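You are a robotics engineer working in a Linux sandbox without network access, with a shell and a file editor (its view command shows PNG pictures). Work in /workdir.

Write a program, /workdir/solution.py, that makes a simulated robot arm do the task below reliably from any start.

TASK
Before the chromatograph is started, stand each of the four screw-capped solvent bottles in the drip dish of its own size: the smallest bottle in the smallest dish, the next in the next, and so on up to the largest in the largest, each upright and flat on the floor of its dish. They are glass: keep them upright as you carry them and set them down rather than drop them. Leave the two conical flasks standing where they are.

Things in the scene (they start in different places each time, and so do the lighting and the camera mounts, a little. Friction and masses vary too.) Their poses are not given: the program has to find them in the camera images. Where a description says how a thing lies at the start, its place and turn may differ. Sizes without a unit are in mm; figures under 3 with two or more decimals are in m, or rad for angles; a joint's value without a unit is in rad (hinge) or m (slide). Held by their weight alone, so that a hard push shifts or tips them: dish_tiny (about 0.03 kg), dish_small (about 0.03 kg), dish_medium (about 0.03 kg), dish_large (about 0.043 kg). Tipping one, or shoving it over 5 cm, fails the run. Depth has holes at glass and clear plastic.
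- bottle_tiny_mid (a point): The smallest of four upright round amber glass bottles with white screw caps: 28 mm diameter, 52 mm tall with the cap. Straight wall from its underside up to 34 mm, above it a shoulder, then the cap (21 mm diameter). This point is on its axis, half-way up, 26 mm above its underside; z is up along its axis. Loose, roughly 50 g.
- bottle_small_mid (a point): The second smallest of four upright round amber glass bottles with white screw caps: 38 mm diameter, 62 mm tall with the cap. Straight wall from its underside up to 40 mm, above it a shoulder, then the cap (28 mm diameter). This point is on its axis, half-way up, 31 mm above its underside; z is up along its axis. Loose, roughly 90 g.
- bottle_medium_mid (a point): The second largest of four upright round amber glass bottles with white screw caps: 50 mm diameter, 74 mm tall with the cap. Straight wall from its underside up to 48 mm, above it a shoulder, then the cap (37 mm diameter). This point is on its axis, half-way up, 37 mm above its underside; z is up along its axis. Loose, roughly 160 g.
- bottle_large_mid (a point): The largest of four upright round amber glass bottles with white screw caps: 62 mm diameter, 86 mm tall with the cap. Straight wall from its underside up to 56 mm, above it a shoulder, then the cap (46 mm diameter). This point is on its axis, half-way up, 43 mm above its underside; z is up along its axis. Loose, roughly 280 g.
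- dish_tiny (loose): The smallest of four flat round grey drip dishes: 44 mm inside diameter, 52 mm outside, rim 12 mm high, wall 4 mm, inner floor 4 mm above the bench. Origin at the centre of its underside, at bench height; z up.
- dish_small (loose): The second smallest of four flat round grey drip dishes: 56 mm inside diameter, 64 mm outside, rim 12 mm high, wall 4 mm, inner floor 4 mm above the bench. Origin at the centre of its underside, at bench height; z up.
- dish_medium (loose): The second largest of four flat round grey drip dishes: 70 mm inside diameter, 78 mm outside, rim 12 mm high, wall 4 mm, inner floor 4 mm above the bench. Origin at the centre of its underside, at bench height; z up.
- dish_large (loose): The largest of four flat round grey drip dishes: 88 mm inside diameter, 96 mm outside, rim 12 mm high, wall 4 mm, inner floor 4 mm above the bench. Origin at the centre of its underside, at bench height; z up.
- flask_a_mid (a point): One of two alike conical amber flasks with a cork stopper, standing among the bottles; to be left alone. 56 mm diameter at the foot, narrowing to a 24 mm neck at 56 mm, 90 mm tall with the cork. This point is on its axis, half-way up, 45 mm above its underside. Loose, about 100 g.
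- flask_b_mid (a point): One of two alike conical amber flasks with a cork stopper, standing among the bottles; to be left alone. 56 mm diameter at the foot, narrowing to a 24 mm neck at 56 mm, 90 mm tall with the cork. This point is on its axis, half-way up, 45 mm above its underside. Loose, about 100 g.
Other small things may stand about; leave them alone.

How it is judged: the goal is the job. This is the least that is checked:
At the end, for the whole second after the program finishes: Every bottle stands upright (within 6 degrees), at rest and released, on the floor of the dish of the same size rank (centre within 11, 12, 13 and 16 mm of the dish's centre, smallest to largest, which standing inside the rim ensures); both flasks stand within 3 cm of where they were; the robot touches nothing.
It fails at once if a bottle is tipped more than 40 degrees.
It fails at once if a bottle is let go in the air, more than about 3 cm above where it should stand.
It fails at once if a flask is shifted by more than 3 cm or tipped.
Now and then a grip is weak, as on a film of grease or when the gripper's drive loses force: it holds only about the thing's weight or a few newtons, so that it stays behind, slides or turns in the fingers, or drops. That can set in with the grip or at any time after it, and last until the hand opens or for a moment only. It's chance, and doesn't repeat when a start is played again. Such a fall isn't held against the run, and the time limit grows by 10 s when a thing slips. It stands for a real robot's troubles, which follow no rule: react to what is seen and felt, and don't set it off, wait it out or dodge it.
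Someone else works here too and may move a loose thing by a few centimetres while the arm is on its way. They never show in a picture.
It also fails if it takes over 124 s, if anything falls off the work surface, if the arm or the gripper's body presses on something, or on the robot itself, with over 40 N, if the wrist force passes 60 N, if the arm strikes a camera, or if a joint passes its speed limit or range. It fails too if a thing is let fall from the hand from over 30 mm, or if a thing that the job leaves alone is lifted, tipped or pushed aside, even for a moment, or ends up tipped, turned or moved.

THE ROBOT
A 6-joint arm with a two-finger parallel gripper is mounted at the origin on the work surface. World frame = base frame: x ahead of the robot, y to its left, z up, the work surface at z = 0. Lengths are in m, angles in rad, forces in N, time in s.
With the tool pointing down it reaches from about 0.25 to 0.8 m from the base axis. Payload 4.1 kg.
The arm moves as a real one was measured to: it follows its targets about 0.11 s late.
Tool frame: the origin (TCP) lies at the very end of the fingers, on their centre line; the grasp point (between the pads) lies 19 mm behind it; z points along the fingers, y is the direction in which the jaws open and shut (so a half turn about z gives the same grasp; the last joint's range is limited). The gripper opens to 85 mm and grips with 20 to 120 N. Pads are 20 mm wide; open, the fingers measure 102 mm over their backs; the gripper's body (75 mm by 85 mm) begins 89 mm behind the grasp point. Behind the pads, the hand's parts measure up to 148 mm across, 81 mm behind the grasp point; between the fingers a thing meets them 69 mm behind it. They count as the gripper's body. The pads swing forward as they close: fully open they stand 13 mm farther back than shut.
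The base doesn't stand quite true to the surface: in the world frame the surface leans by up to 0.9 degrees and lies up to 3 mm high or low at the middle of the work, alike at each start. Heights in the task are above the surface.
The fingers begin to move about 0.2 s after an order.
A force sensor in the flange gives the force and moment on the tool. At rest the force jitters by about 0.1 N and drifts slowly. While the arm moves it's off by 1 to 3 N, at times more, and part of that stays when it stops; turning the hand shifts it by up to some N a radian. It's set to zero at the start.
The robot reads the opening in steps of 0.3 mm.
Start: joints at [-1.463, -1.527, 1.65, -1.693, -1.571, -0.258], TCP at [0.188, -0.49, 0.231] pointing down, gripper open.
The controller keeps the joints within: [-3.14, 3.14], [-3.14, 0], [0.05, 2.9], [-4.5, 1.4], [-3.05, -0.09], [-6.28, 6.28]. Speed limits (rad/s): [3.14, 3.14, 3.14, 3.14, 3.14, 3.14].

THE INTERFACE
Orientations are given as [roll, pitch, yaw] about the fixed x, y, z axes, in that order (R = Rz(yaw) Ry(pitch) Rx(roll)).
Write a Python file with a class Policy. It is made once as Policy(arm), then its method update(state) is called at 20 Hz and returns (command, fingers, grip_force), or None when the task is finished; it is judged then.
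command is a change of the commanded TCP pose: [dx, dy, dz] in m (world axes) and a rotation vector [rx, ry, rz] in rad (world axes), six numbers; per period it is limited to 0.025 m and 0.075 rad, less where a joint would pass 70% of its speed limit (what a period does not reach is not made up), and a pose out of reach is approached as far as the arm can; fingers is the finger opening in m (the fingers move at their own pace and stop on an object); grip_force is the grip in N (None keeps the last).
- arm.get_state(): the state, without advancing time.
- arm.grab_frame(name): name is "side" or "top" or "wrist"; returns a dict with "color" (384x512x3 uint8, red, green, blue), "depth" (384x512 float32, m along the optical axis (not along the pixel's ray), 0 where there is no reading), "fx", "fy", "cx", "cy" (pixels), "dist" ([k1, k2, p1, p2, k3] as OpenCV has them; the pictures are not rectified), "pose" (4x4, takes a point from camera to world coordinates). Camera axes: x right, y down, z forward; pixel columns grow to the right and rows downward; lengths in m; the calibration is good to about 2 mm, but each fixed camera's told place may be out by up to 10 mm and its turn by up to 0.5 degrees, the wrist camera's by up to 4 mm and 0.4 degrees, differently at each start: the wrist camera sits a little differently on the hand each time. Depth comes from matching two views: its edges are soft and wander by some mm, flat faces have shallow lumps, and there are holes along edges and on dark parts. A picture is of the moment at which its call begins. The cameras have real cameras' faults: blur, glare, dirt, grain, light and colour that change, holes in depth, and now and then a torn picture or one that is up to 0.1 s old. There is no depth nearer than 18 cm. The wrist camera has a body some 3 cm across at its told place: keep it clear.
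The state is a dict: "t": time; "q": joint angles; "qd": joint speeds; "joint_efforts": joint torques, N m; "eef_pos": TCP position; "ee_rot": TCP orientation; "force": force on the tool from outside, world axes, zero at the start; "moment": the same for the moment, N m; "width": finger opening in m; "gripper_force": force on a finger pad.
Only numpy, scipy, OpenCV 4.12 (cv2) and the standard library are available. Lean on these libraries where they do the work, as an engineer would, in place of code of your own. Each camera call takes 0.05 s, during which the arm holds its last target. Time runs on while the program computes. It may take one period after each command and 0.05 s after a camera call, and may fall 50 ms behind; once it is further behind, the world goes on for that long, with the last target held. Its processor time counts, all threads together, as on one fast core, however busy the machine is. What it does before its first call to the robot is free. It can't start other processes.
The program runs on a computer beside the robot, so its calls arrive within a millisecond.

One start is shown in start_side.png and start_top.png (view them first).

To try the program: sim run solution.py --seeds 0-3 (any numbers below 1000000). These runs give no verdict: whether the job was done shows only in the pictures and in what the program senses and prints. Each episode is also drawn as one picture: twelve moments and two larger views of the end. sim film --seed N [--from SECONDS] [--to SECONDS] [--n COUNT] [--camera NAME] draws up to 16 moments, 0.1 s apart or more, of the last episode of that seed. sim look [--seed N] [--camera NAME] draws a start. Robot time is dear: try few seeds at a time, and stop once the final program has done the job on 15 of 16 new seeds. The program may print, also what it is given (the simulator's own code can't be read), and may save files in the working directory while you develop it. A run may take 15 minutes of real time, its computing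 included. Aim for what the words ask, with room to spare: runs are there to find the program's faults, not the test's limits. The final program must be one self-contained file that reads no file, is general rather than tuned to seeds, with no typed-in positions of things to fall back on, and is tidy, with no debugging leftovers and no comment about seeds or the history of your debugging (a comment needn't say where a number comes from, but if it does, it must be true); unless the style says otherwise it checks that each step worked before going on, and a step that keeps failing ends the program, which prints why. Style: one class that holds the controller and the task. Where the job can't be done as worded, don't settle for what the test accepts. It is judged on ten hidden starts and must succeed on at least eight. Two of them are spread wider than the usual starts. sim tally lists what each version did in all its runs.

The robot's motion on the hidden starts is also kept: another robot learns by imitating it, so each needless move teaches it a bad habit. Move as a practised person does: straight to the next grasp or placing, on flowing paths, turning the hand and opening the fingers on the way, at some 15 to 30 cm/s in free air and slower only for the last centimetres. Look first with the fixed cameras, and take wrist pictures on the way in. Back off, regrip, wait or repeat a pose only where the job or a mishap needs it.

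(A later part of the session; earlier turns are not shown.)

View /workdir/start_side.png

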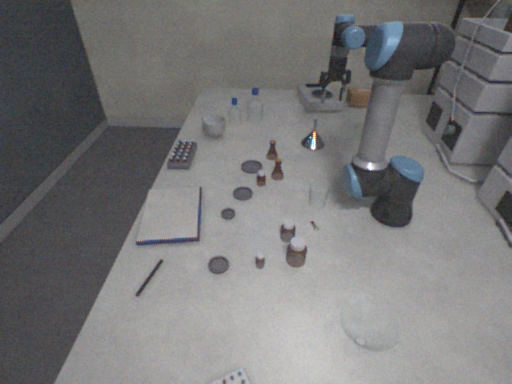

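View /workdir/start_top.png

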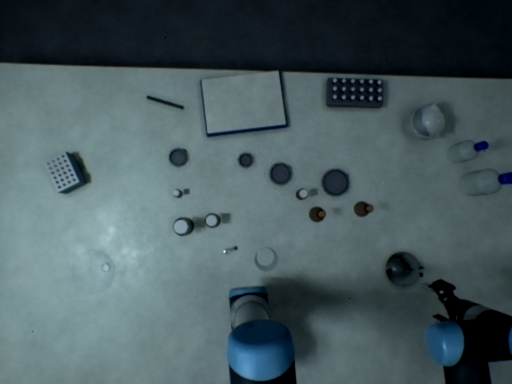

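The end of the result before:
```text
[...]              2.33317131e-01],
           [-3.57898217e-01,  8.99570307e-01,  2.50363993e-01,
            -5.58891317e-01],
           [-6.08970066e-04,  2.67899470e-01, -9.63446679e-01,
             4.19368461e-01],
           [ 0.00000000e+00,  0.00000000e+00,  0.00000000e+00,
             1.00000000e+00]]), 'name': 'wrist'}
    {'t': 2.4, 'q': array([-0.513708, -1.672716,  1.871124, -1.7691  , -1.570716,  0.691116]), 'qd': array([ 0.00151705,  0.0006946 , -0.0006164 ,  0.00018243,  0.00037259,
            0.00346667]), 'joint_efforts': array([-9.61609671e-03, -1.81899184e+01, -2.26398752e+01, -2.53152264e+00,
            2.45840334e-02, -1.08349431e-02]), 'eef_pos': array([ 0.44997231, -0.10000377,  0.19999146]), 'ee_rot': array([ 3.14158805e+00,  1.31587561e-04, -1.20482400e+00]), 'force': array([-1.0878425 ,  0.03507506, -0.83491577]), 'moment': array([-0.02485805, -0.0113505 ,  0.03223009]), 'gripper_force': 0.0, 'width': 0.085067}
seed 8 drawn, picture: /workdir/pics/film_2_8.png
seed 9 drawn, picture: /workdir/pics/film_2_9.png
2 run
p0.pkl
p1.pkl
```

```bash
cd /workdir; cat > util.py <<'E'
import numpy as np, cv2, pickle
def cloud(f):
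    u,v=np.meshgrid(np.arange(512.),np.arange(384.))
    K=np.array([[f['fx'],0,f['cx']],[0,f['fy'],f['cy']],[0,0,1]])
    n=cv2.undistortPoints(np.stack([u,v],-1).reshape(-1,1,2),K,f['dist']).reshape(384,512,2)
    r=np.dstack([n,np.ones((384,512))])@f['pose'][:3,:3].T
    return f['pose'][:3,3]+r*f['depth'][...,None]
def show(f):
    z=cloud(f)[...,2]
    c=cv2.applyColorMap(np.clip((z+0.02)/0.12*255,0,255).astype(np.uint8),cv2.COLORMAP_TURBO); c[f['depth']==0]=0
    return np.hstack([f['color'][...,::-1],c])
E
python3 -c "
from util import *
D=[pickle.load(open(f'data/p{i}.pkl','rb')) for i in (0,1)]
cv2.imwrite('m.png',np.vstack([np.hstack([show(d[k]) for d in D]) for k in (0,2,6,7)]))
from scipy.spatial.transform import Rotation as R
for f in D[0][4:8]:
  T=np.eye(4);T[:3,:3]=R.from_euler('xyz',f['st']['ee_rot']).as_matrix();T[:3,3]=f['st']['eef_pos'];print((np.linalg.inv(T)@f['pose']).round(4))
"
```

View /workdir/m.png

```text
[[ 2.000e-04 -9.635e-01 -2.678e-01  8.040e-02]
 [ 1.000e+00  4.000e-04 -5.000e-04 -1.800e-02]
 [ 6.000e-04 -2.678e-01  9.635e-01 -1.882e-01]
 [ 0.000e+00  0.000e+00  0.000e+00  1.000e+00]]
[[ 1.000e-04 -9.635e-01 -2.678e-01  8.820e-02]
 [ 1.000e+00  2.000e-04 -4.000e-04 -6.900e-03]
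 [ 5.000e-04 -2.678e-01  9.635e-01 -1.891e-01]
 [ 0.000e+00  0.000e+00  0.000e+00  1.000e+00]]
[[ 1.000e-04 -9.635e-01 -2.678e-01  8.820e-02]
 [ 1.000e+00  2.000e-04 -4.000e-04 -6.900e-03]
 [ 5.000e-04 -2.678e-01  9.635e-01 -1.891e-01]
 [ 0.000e+00  0.000e+00  0.000e+00  1.000e+00]]
[[ 3.000e-04 -9.635e-01 -2.678e-01  8.040e-02]
 [ 1.000e+00  4.000e-04 -5.000e-04 -1.800e-02]
 [ 6.000e-04 -2.678e-01  9.635e-01 -1.882e-01]
 [ 0.000e+00  0.000e+00  0.000e+00  1.000e+00]]
```

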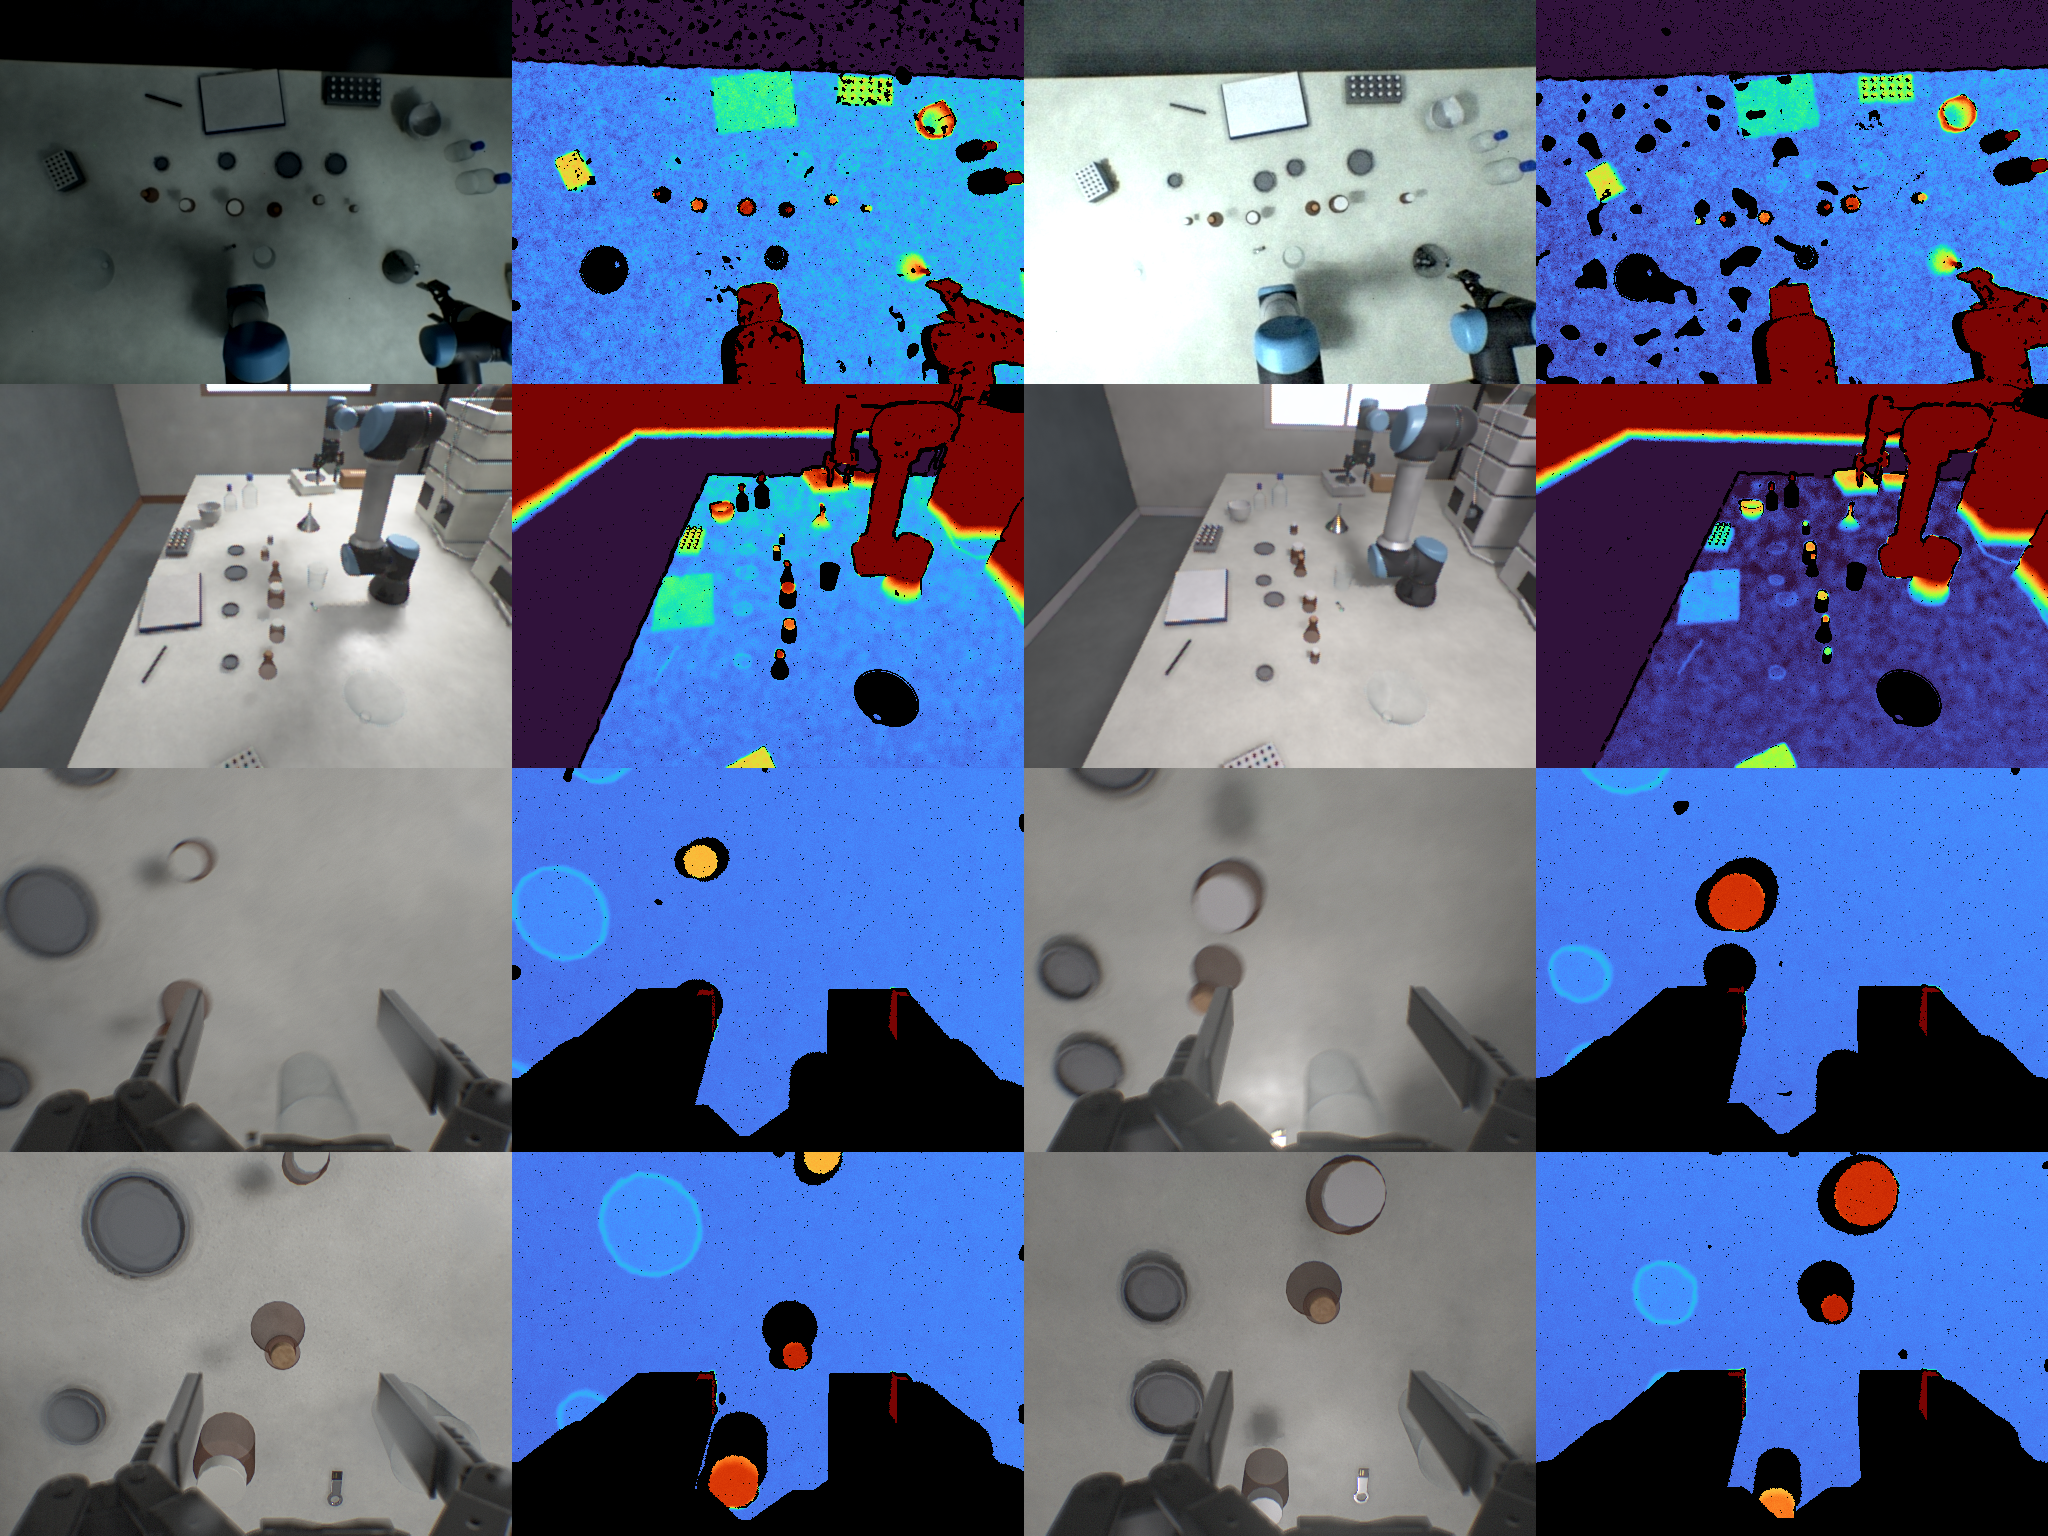

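```bash
cd /workdir; cat > probe2.py <<'E'
import pickle, os
class Policy:
    def __init__(s, arm): s.arm=arm
    def update(s, st):
        d=[]
        for n in ['top','top','side','side','wrist']:
            f=s.arm.grab_frame(n); f['name']=n; f['st']=st; d.append(f)
        pickle.dump(d,open('data/s%05d.pkl'%int(d[0]['pose'][0,3]*1e7%1e5),'wb'))
E
sim run probe2.py --seeds 0-7 | tail -1;  sim run probe2.py --seeds 10-11 | tail -1; ls data
cat > v.py <<'E'
from util import *
import glob
D=[pickle.load(open(p,'rb')) for p in sorted(glob.glob('data/*.pkl'))]
rows=[]
for d in D:
    a=show(d[0]);b=show(d[1])
    rows.append(np.hstack([a[130:250,110:400],a[130:250,622:912],b[130:250,622:912]]))
cv2.imwrite('m.png',cv2.resize(np.vstack(rows[:6]),None,fx=2.2,fy=2.2,interpolation=0))
cv2.imwrite('m2.png',cv2.resize(np.vstack(rows[6:]),None,fx=2.2,fy=2.2,interpolation=0))
from scipy.spatial.transform import Rotation as R
for d in D:
    f=d[4];P=(cloud(f)[f['depth']>0]-f['st']['eef_pos'])@R.from_euler('xyz',f['st']['ee_rot']).as_matrix()
    P=P[(P[:,2]<0.005)&(abs(P[:,0])<0.03)]*1000
    print([ (len(Q),np.percentile(Q,[5,50,95],axis=0).T.round(1).tolist()) for Q in (P[P[:,1]<0],P[P[:,1]>0]) if len(Q)])
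E
python3 v.py
```

View /workdir/m.png

View /workdir/m2.png

```text
8 run
2 run
p0.pkl
p1.pkl
s08305.pkl
s08432.pkl
s13310.pkl
s22091.pkl
s51813.pkl
s55859.pkl
s58295.pkl
s64249.pkl
s74607.pkl
s75879.pkl
[(90, [[-12.9, 8.5, 9.1], [-49.1, -45.5, -43.5], [-20.7, -17.9, 0.0]]), (303, [[-10.2, -0.9, 7.8], [42.1, 42.7, 47.2], [-23.4, -18.3, -13.5]])]
[(78, [[-6.9, 9.5, 10.2], [-46.6, -42.3, -40.4], [-20.0, -18.0, -7.8]]), (316, [[-8.7, -0.1, 9.5], [44.9, 45.4, 48.3], [-24.5, -19.2, -15.0]])]
[(184, [[-10.2, 6.9, 10.2], [-48.3, -42.8, -41.6], [-20.3, -15.3, -0.9]]), (452, [[-8.5, 1.9, 10.2], [43.7, 44.2, 48.9], [-21.7, -16.1, -9.8]])]
[(102, [[-14.2, 7.3, 8.3], [-47.0, -43.1, -40.9], [-21.2, -18.0, -2.4]]), (372, [[-10.7, -1.5, 7.8], [44.3, 44.9, 49.5], [-24.9, -19.4, -14.9]])]
[(112, [[-8.7, 11.8, 12.4], [-47.7, -43.4, -40.8], [-20.6, -15.2, -2.7]]), (382, [[-6.6, 2.9, 11.8], [44.6, 45.4, 49.6], [-21.4, -16.0, -10.8]])]
[(153, [[-14.1, 6.3, 7.2], [-47.6, -42.9, -40.8], [-21.2, -17.8, -5.2]]), (427, [[-11.6, -2.2, 6.8], [43.9, 44.7, 49.3], [-24.8, -18.4, -13.7]])]
[(172, [[-10.6, 5.7, 6.9], [-46.8, -42.4, -40.4], [-21.6, -17.5, -3.8]]), (432, [[-12.0, -2.3, 6.5], [44.7, 45.2, 49.8], [-23.9, -18.5, -12.7]])]
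[(69, [[-15.2, 3.5, 8.3], [-49.9, -44.6, -43.0], [-18.6, -12.0, -3.2]]), (327, [[-9.0, 0.1, 9.5], [42.5, 43.2, 47.8], [-23.0, -18.4, -13.7]])]
[(91, [[-11.8, 4.9, 9.5], [-49.0, -43.5, -41.9], [-20.6, -16.3, -2.0]]), (289, [[-8.9, -0.1, 9.4], [43.5, 44.1, 48.7], [-22.9, -18.4, -13.0]])]
[(53, [[-10.8, 5.3, 9.4], [-47.2, -42.6, -40.9], [-20.3, -15.5, 1.9]]), (270, [[-9.0, -0.0, 8.8], [44.3, 44.9, 48.8], [-24.3, -20.3, -14.0]])]
[(116, [[-9.9, 7.1, 8.3], [-51.0, -46.9, -44.6], [-21.3, -18.4, -1.1]]), (302, [[-10.2, -1.0, 8.1], [40.2, 41.0, 44.9], [-24.1, -19.7, -14.3]])]
[(148, [[-12.4, 7.3, 8.0], [-50.4, -46.6, -44.4], [-20.7, -17.3, -3.3]]), (461, [[-10.3, -1.2, 8.0], [40.6, 41.5, 45.8], [-24.6, -17.6, -11.8]])]
```

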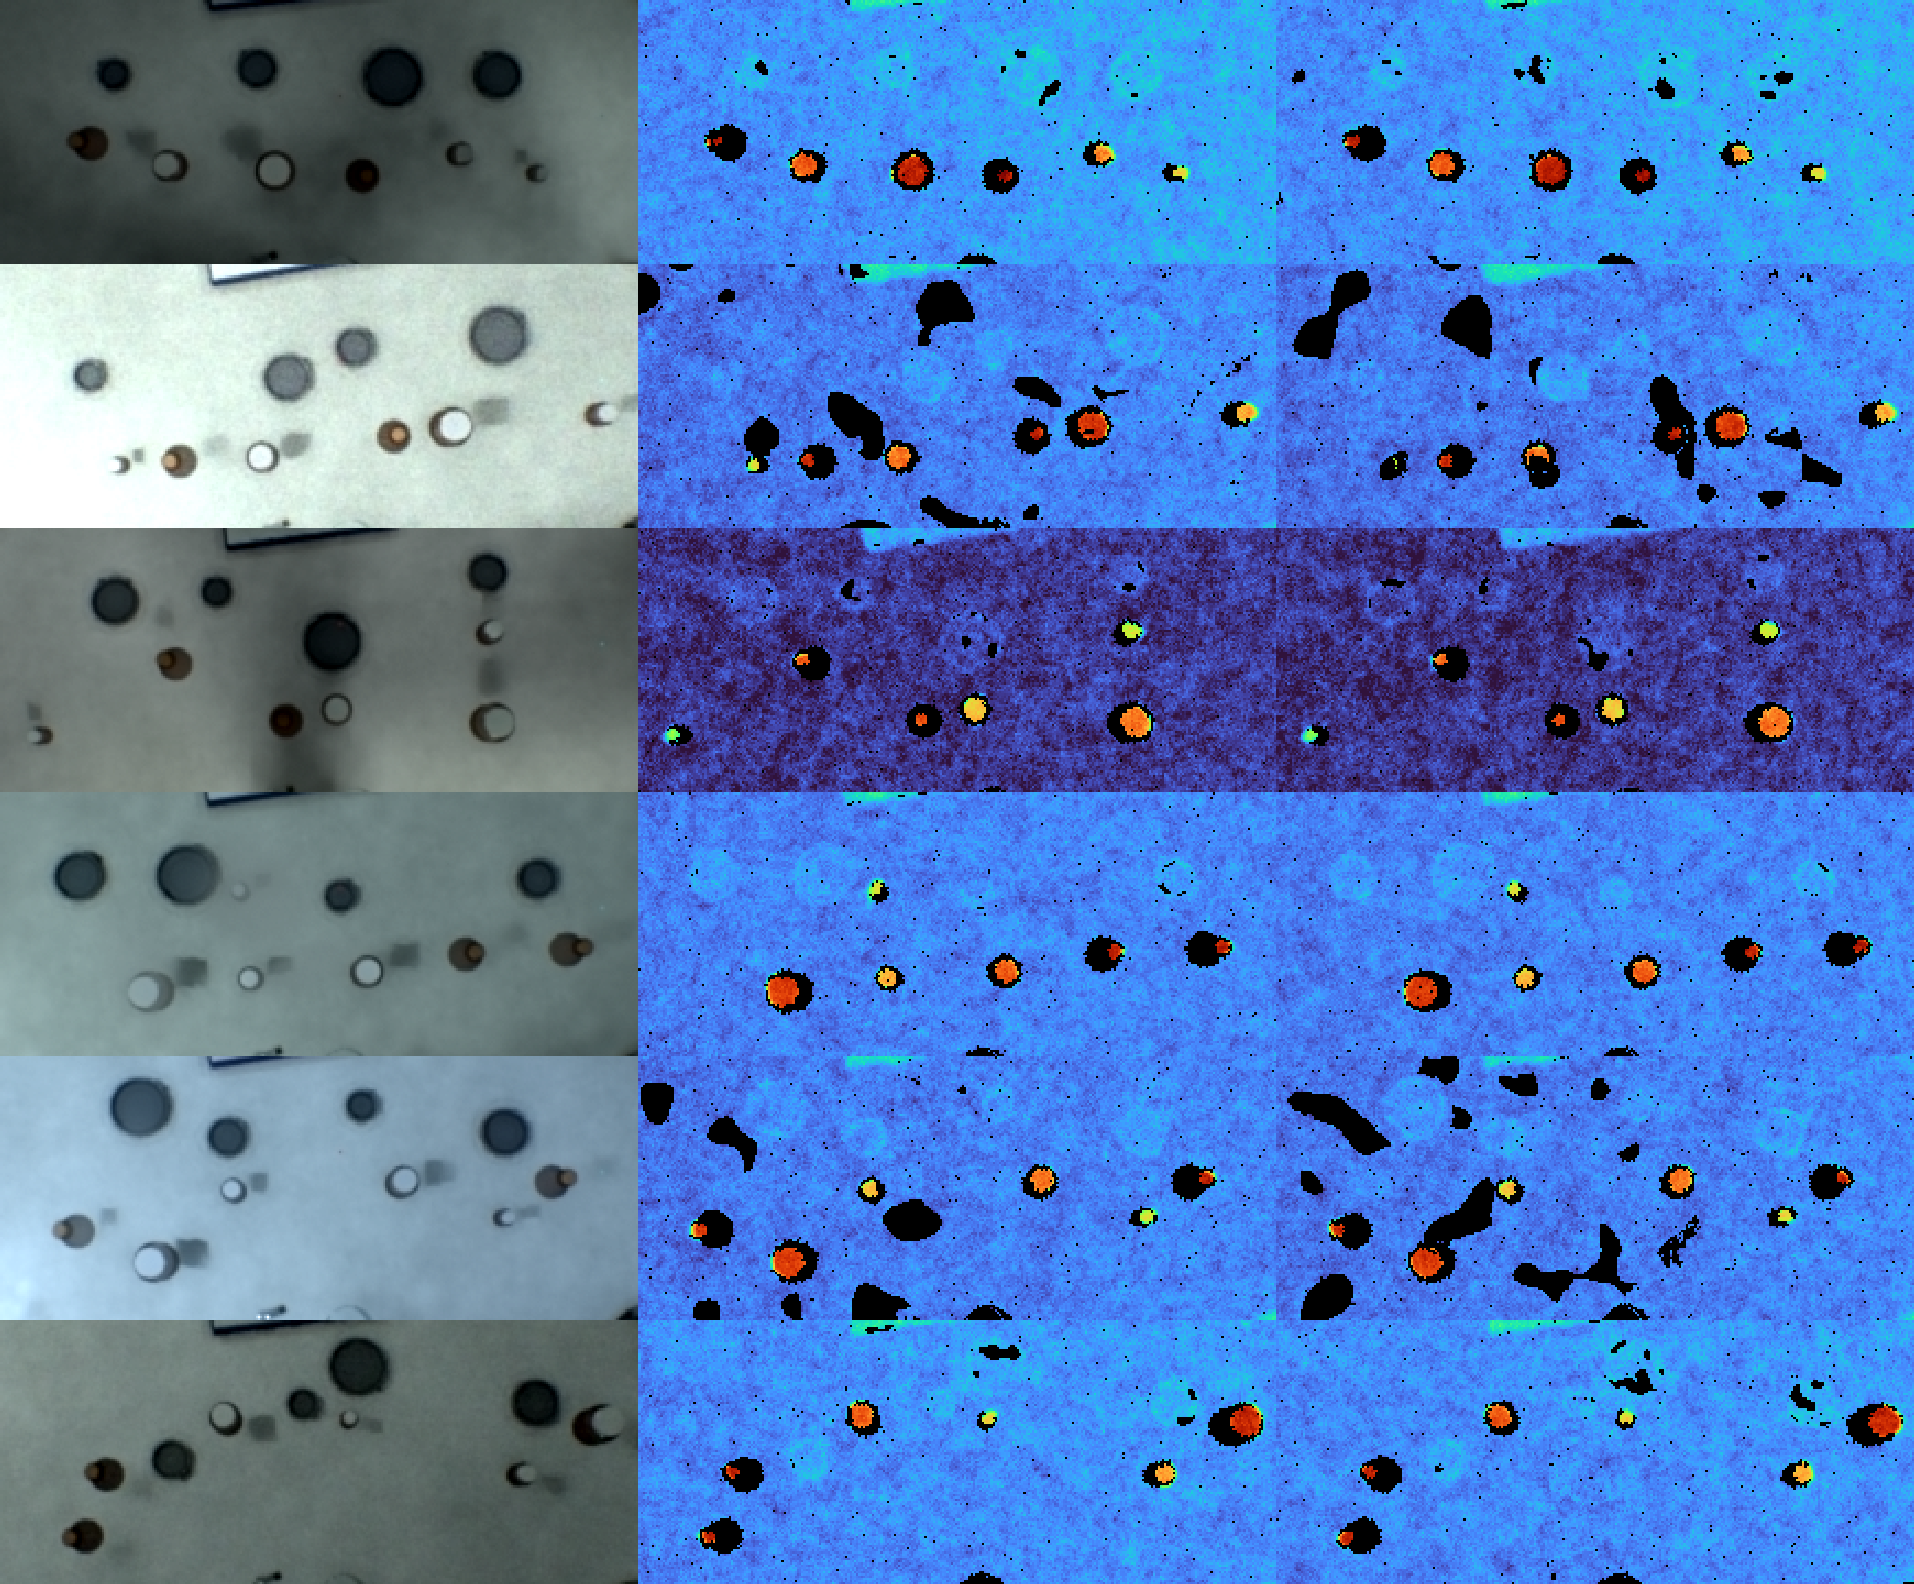

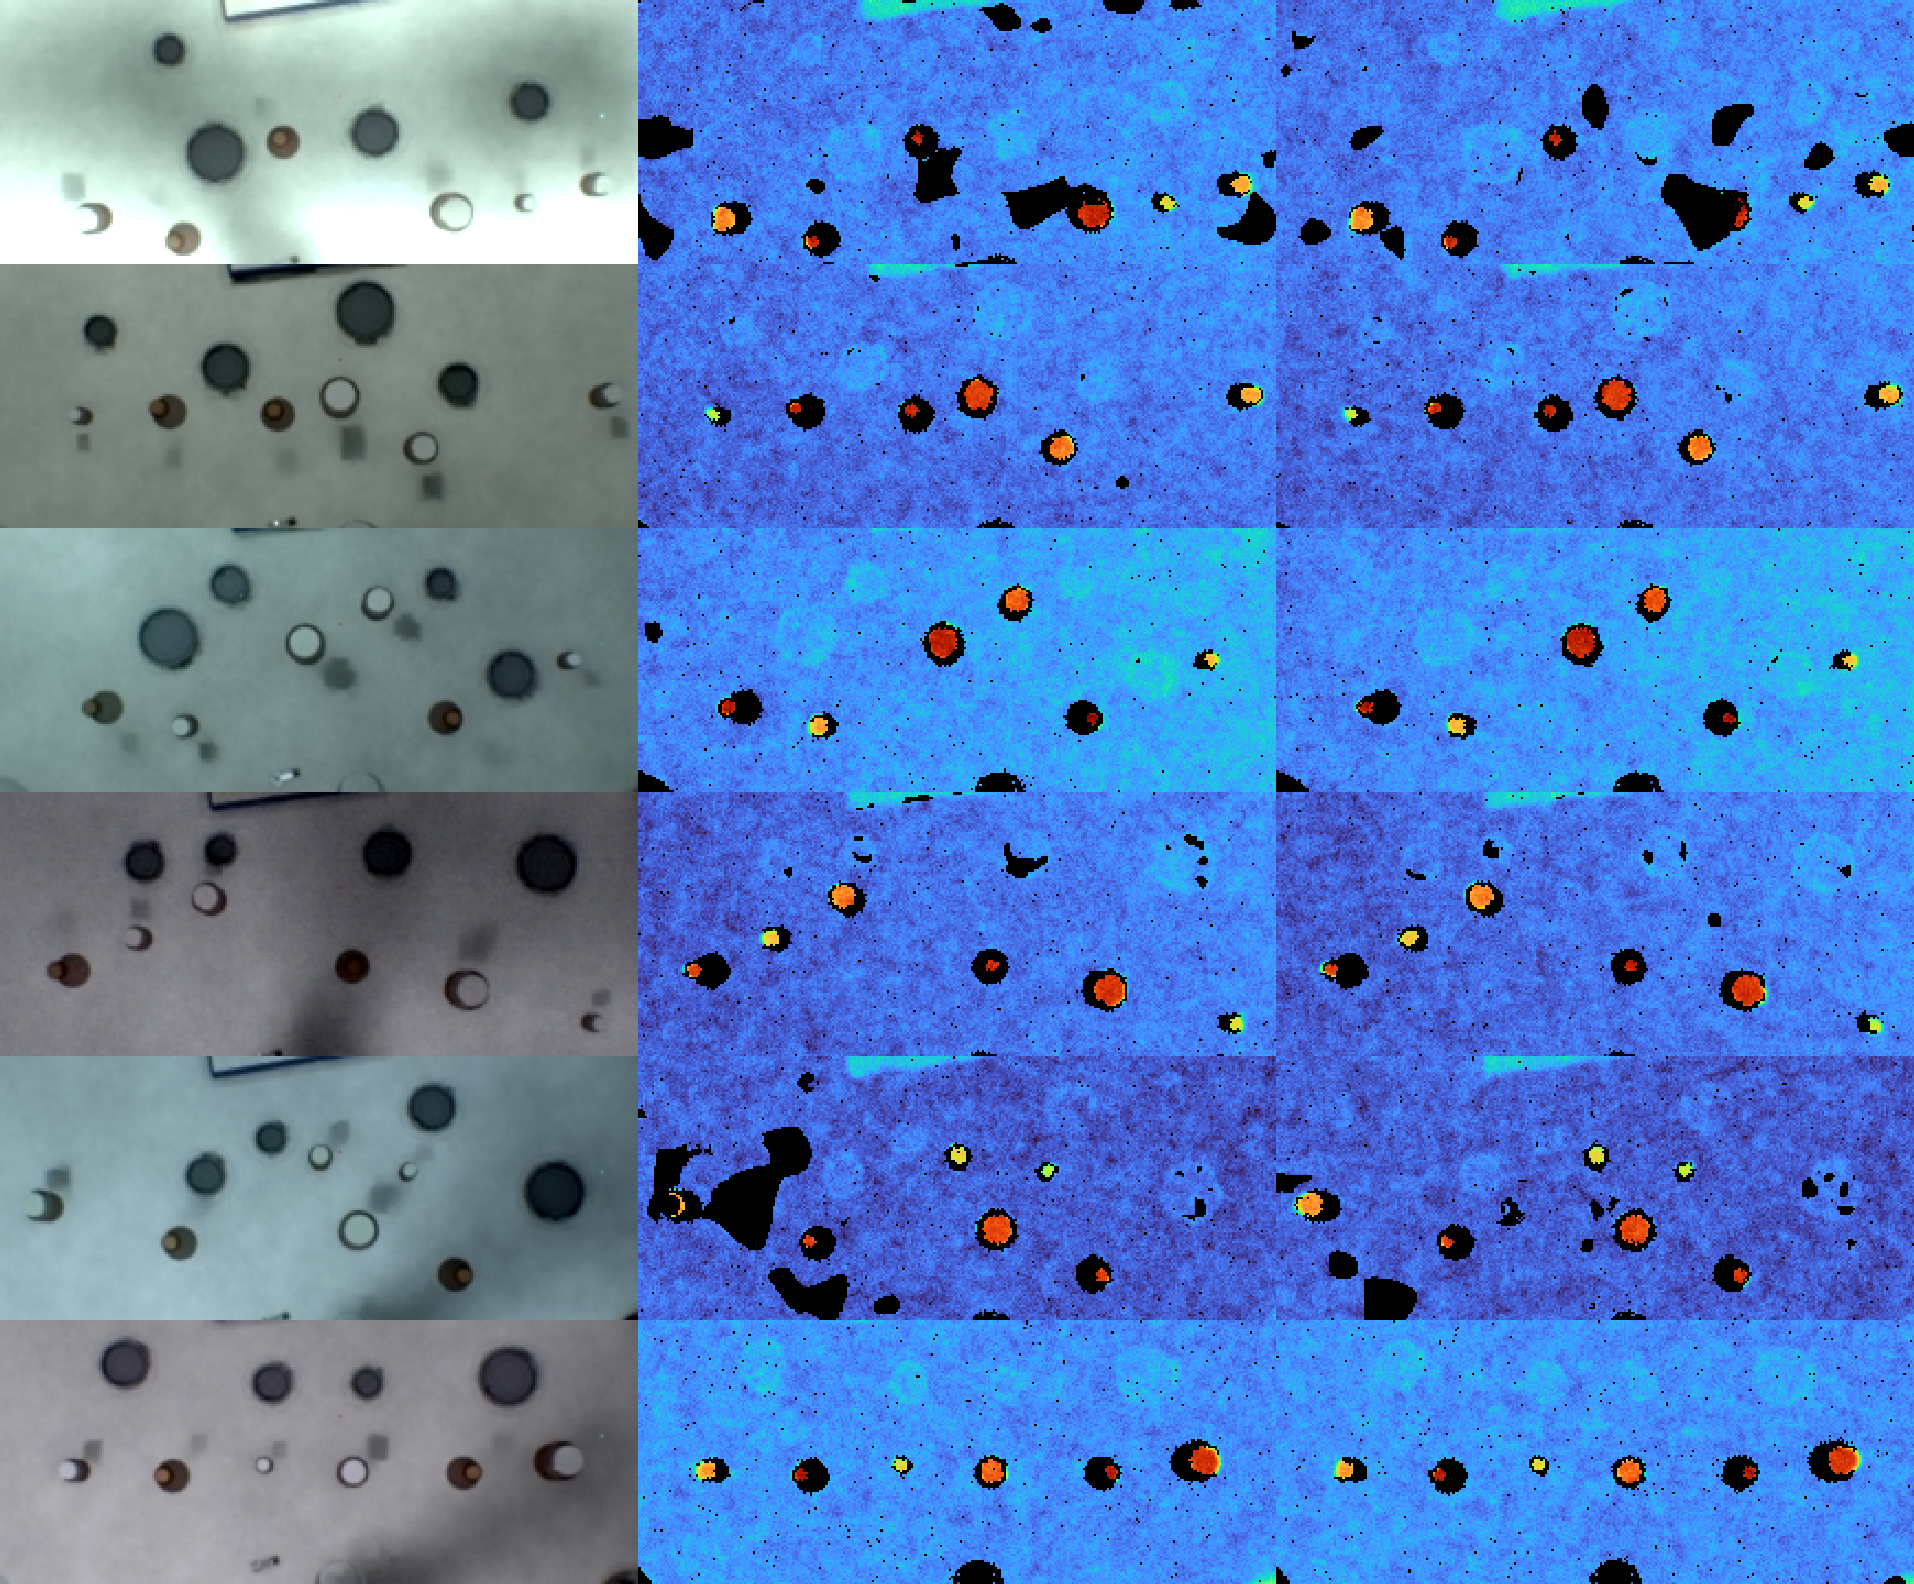

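```bash
cd /workdir; cat > v.py <<'E'
from util import *
import glob
from scipy.spatial.transform import Rotation as R
D=[pickle.load(open(p,'rb')) for p in sorted(glob.glob('data/*.pkl'))]
def plane(P):
    P=P[abs(P[:,2])<0.02]
    for t in (0.004,0.002,0.002):
        A=np.c_[P[:,:2],np.ones(len(P))];c=np.linalg.lstsq(A,P[:,2],rcond=None)[0];P=P[abs(A@c-P[:,2])<t]
    return c
ims=[]
for d in D:
    f=d[4];W=cloud(f);c=plane(W[f['depth']>0])
    T=(W-f['st']['eef_pos'])@R.from_euler('xyz',f['st']['ee_rot']).as_matrix()*1000
    m=(f['depth']>0)&(T[...,2]<5)&(abs(T[...,0])<30)&(T[...,1]>0)
    Q=T[m]; y=np.median(Q[:,1]); F=Q[abs(Q[:,1]-y)<1]
    print((c[:2]*1000).round(1),'bench %.1f'%(c@[0.2,-0.5,1]*1000),'y %.1f'%y,'z',np.percentile(F[:,2],[50,80,90,97]).round(1),'x',np.percentile(Q[:,0],[3,97]).round(1), np.percentile(F[:,0],[3,97]).round(1))
    dd=cv2.applyColorMap(np.clip((f['depth']-0.175)/0.03*255,0,255).astype(np.uint8),cv2.COLORMAP_TURBO)
    ims.append(np.vstack([f['color'][205:285,365:415,::-1],dd[205:285,365:415]]))
a=cv2.resize(np.hstack(ims),None,fx=3,fy=3,interpolation=0)
for d in D[:2]:
    for f in d[5:8]:
        c=plane(cloud(f)[f['depth']>0]);print((c*1000).round(1),c@[.45,-.1,1]*1000)
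b=np.hstack([D[0][7]['color'][244:384,160:310],D[1][7]['color'][244:384,170:320],D[0][8+1]['color'][150:290,200:350]])[...,::-1]
cv2.imwrite('m.png',np.vstack([a,cv2.resize(b,None,fx=4,fy=4,interpolation=cv2.INTER_CUBIC)]))
f=D[0][7];W=cloud(f);c=plane(W[f['depth']>0]);h=W[...,2]-W[...,:2]@c[:2]-c[2]
print(np.where(f['depth']>0,h*1000,0)[296:320,222].round(1))
f=D[1][7];W=cloud(f);c=plane(W[f['depth']>0]);h=W[...,2]-W[...,:2]@c[:2]-c[2]
print(np.where(f['depth']>0,h*1000,0)[330:355,241].round(1))
E
python3 v.py
```

View /workdir/m.png

```text
[-5.3 -2.3] bench -0.6 y 42.7 z [-18.7 -16.4 -15.7 -14.9] x [-10.6   7.9] [-10.6   7.3]
[-1.5 -6.5] bench -0.1 y 45.4 z [-19.5 -17.1 -16.3 -15.6] x [-8.9  9.7] [-8.9  9.3]
[-1.2  0.2] bench -6.3 y 44.2 z [-16.3 -12.4 -11.3 -10.3] x [-8.9 10.4] [-8.9 10.3]
[3.  1.2] bench 1.3 y 44.9 z [-19.7 -17.  -16.2 -15.3] x [-10.8   8. ] [-10.9   7.7]
[-2.2 -2.5] bench -5.6 y 45.4 z [-16.  -13.  -12.1 -11.3] x [-7.1 11.9] [-7.1 11.3]
[-4.7 -3.3] bench -0.3 y 44.7 z [-18.5 -15.7 -15.  -14.2] x [-11.9   6.9] [-12.    6.6]
[-7.6 -3. ] bench -3.0 y 45.2 z [-18.9 -15.3 -14.3 -13.2] x [-12.3   6.6] [-12.5   6.2]
[-4.4  1.4] bench -1.7 y 43.2 z [-18.6 -16.1 -15.2 -14.6] x [-9.4  9.7] [-9.4  9.1]
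[0.4 0.8] bench -0.8 y 44.1 z [-18.6 -17.  -16.3 -15.6] x [-9.2  9.7] [-9.2  9.3]
[-0.5  0.8] bench 3.1 y 44.9 z [-20.7 -18.8 -18.2 -17.5] x [-9.3  9. ] [-9.4  8.6]
[-0.9  0. ] bench 0.4 y 41.0 z [-19.9 -17.3 -16.3 -15.1] x [-10.6   8.3] [-10.6   7.4]
[ 1.4 -0.8] bench -2.0 y 41.5 z [-17.4 -14.  -12.8 -11.9] x [-10.6   8.3] [-10.6   8. ]
[-5.7 -3.8 -0.4] -2.5606287586425682
[-5.4 -4.9 -0.2] -2.1718155632197074
[-4.7 -6.5 -0.1] -1.5741880887619062
[-1.7 -8.2 -2.5] -2.4566236510466757
[-1.7 -9.2 -2.1] -1.9424675639911237
[ -1.  -10.6  -1.8] -1.1938475667905728
[ 0.   0.   0.   0.   0.   0.   0.   0.  72.4 73.5 74.4 75.7 76.4 79.8
 80.8 82.3 83.2 84.5 84.7 87.2 85.7 85.3 85.1 85.8]
[ 0.   0.   0.   0.   0.   0.   0.  62.9 63.8 66.7 66.2 67.7 71.4 69.9
 73.5 73.  73.2 72.6 75.4 73.8 73.5 74.4 73.1 73.3 74.2]
```

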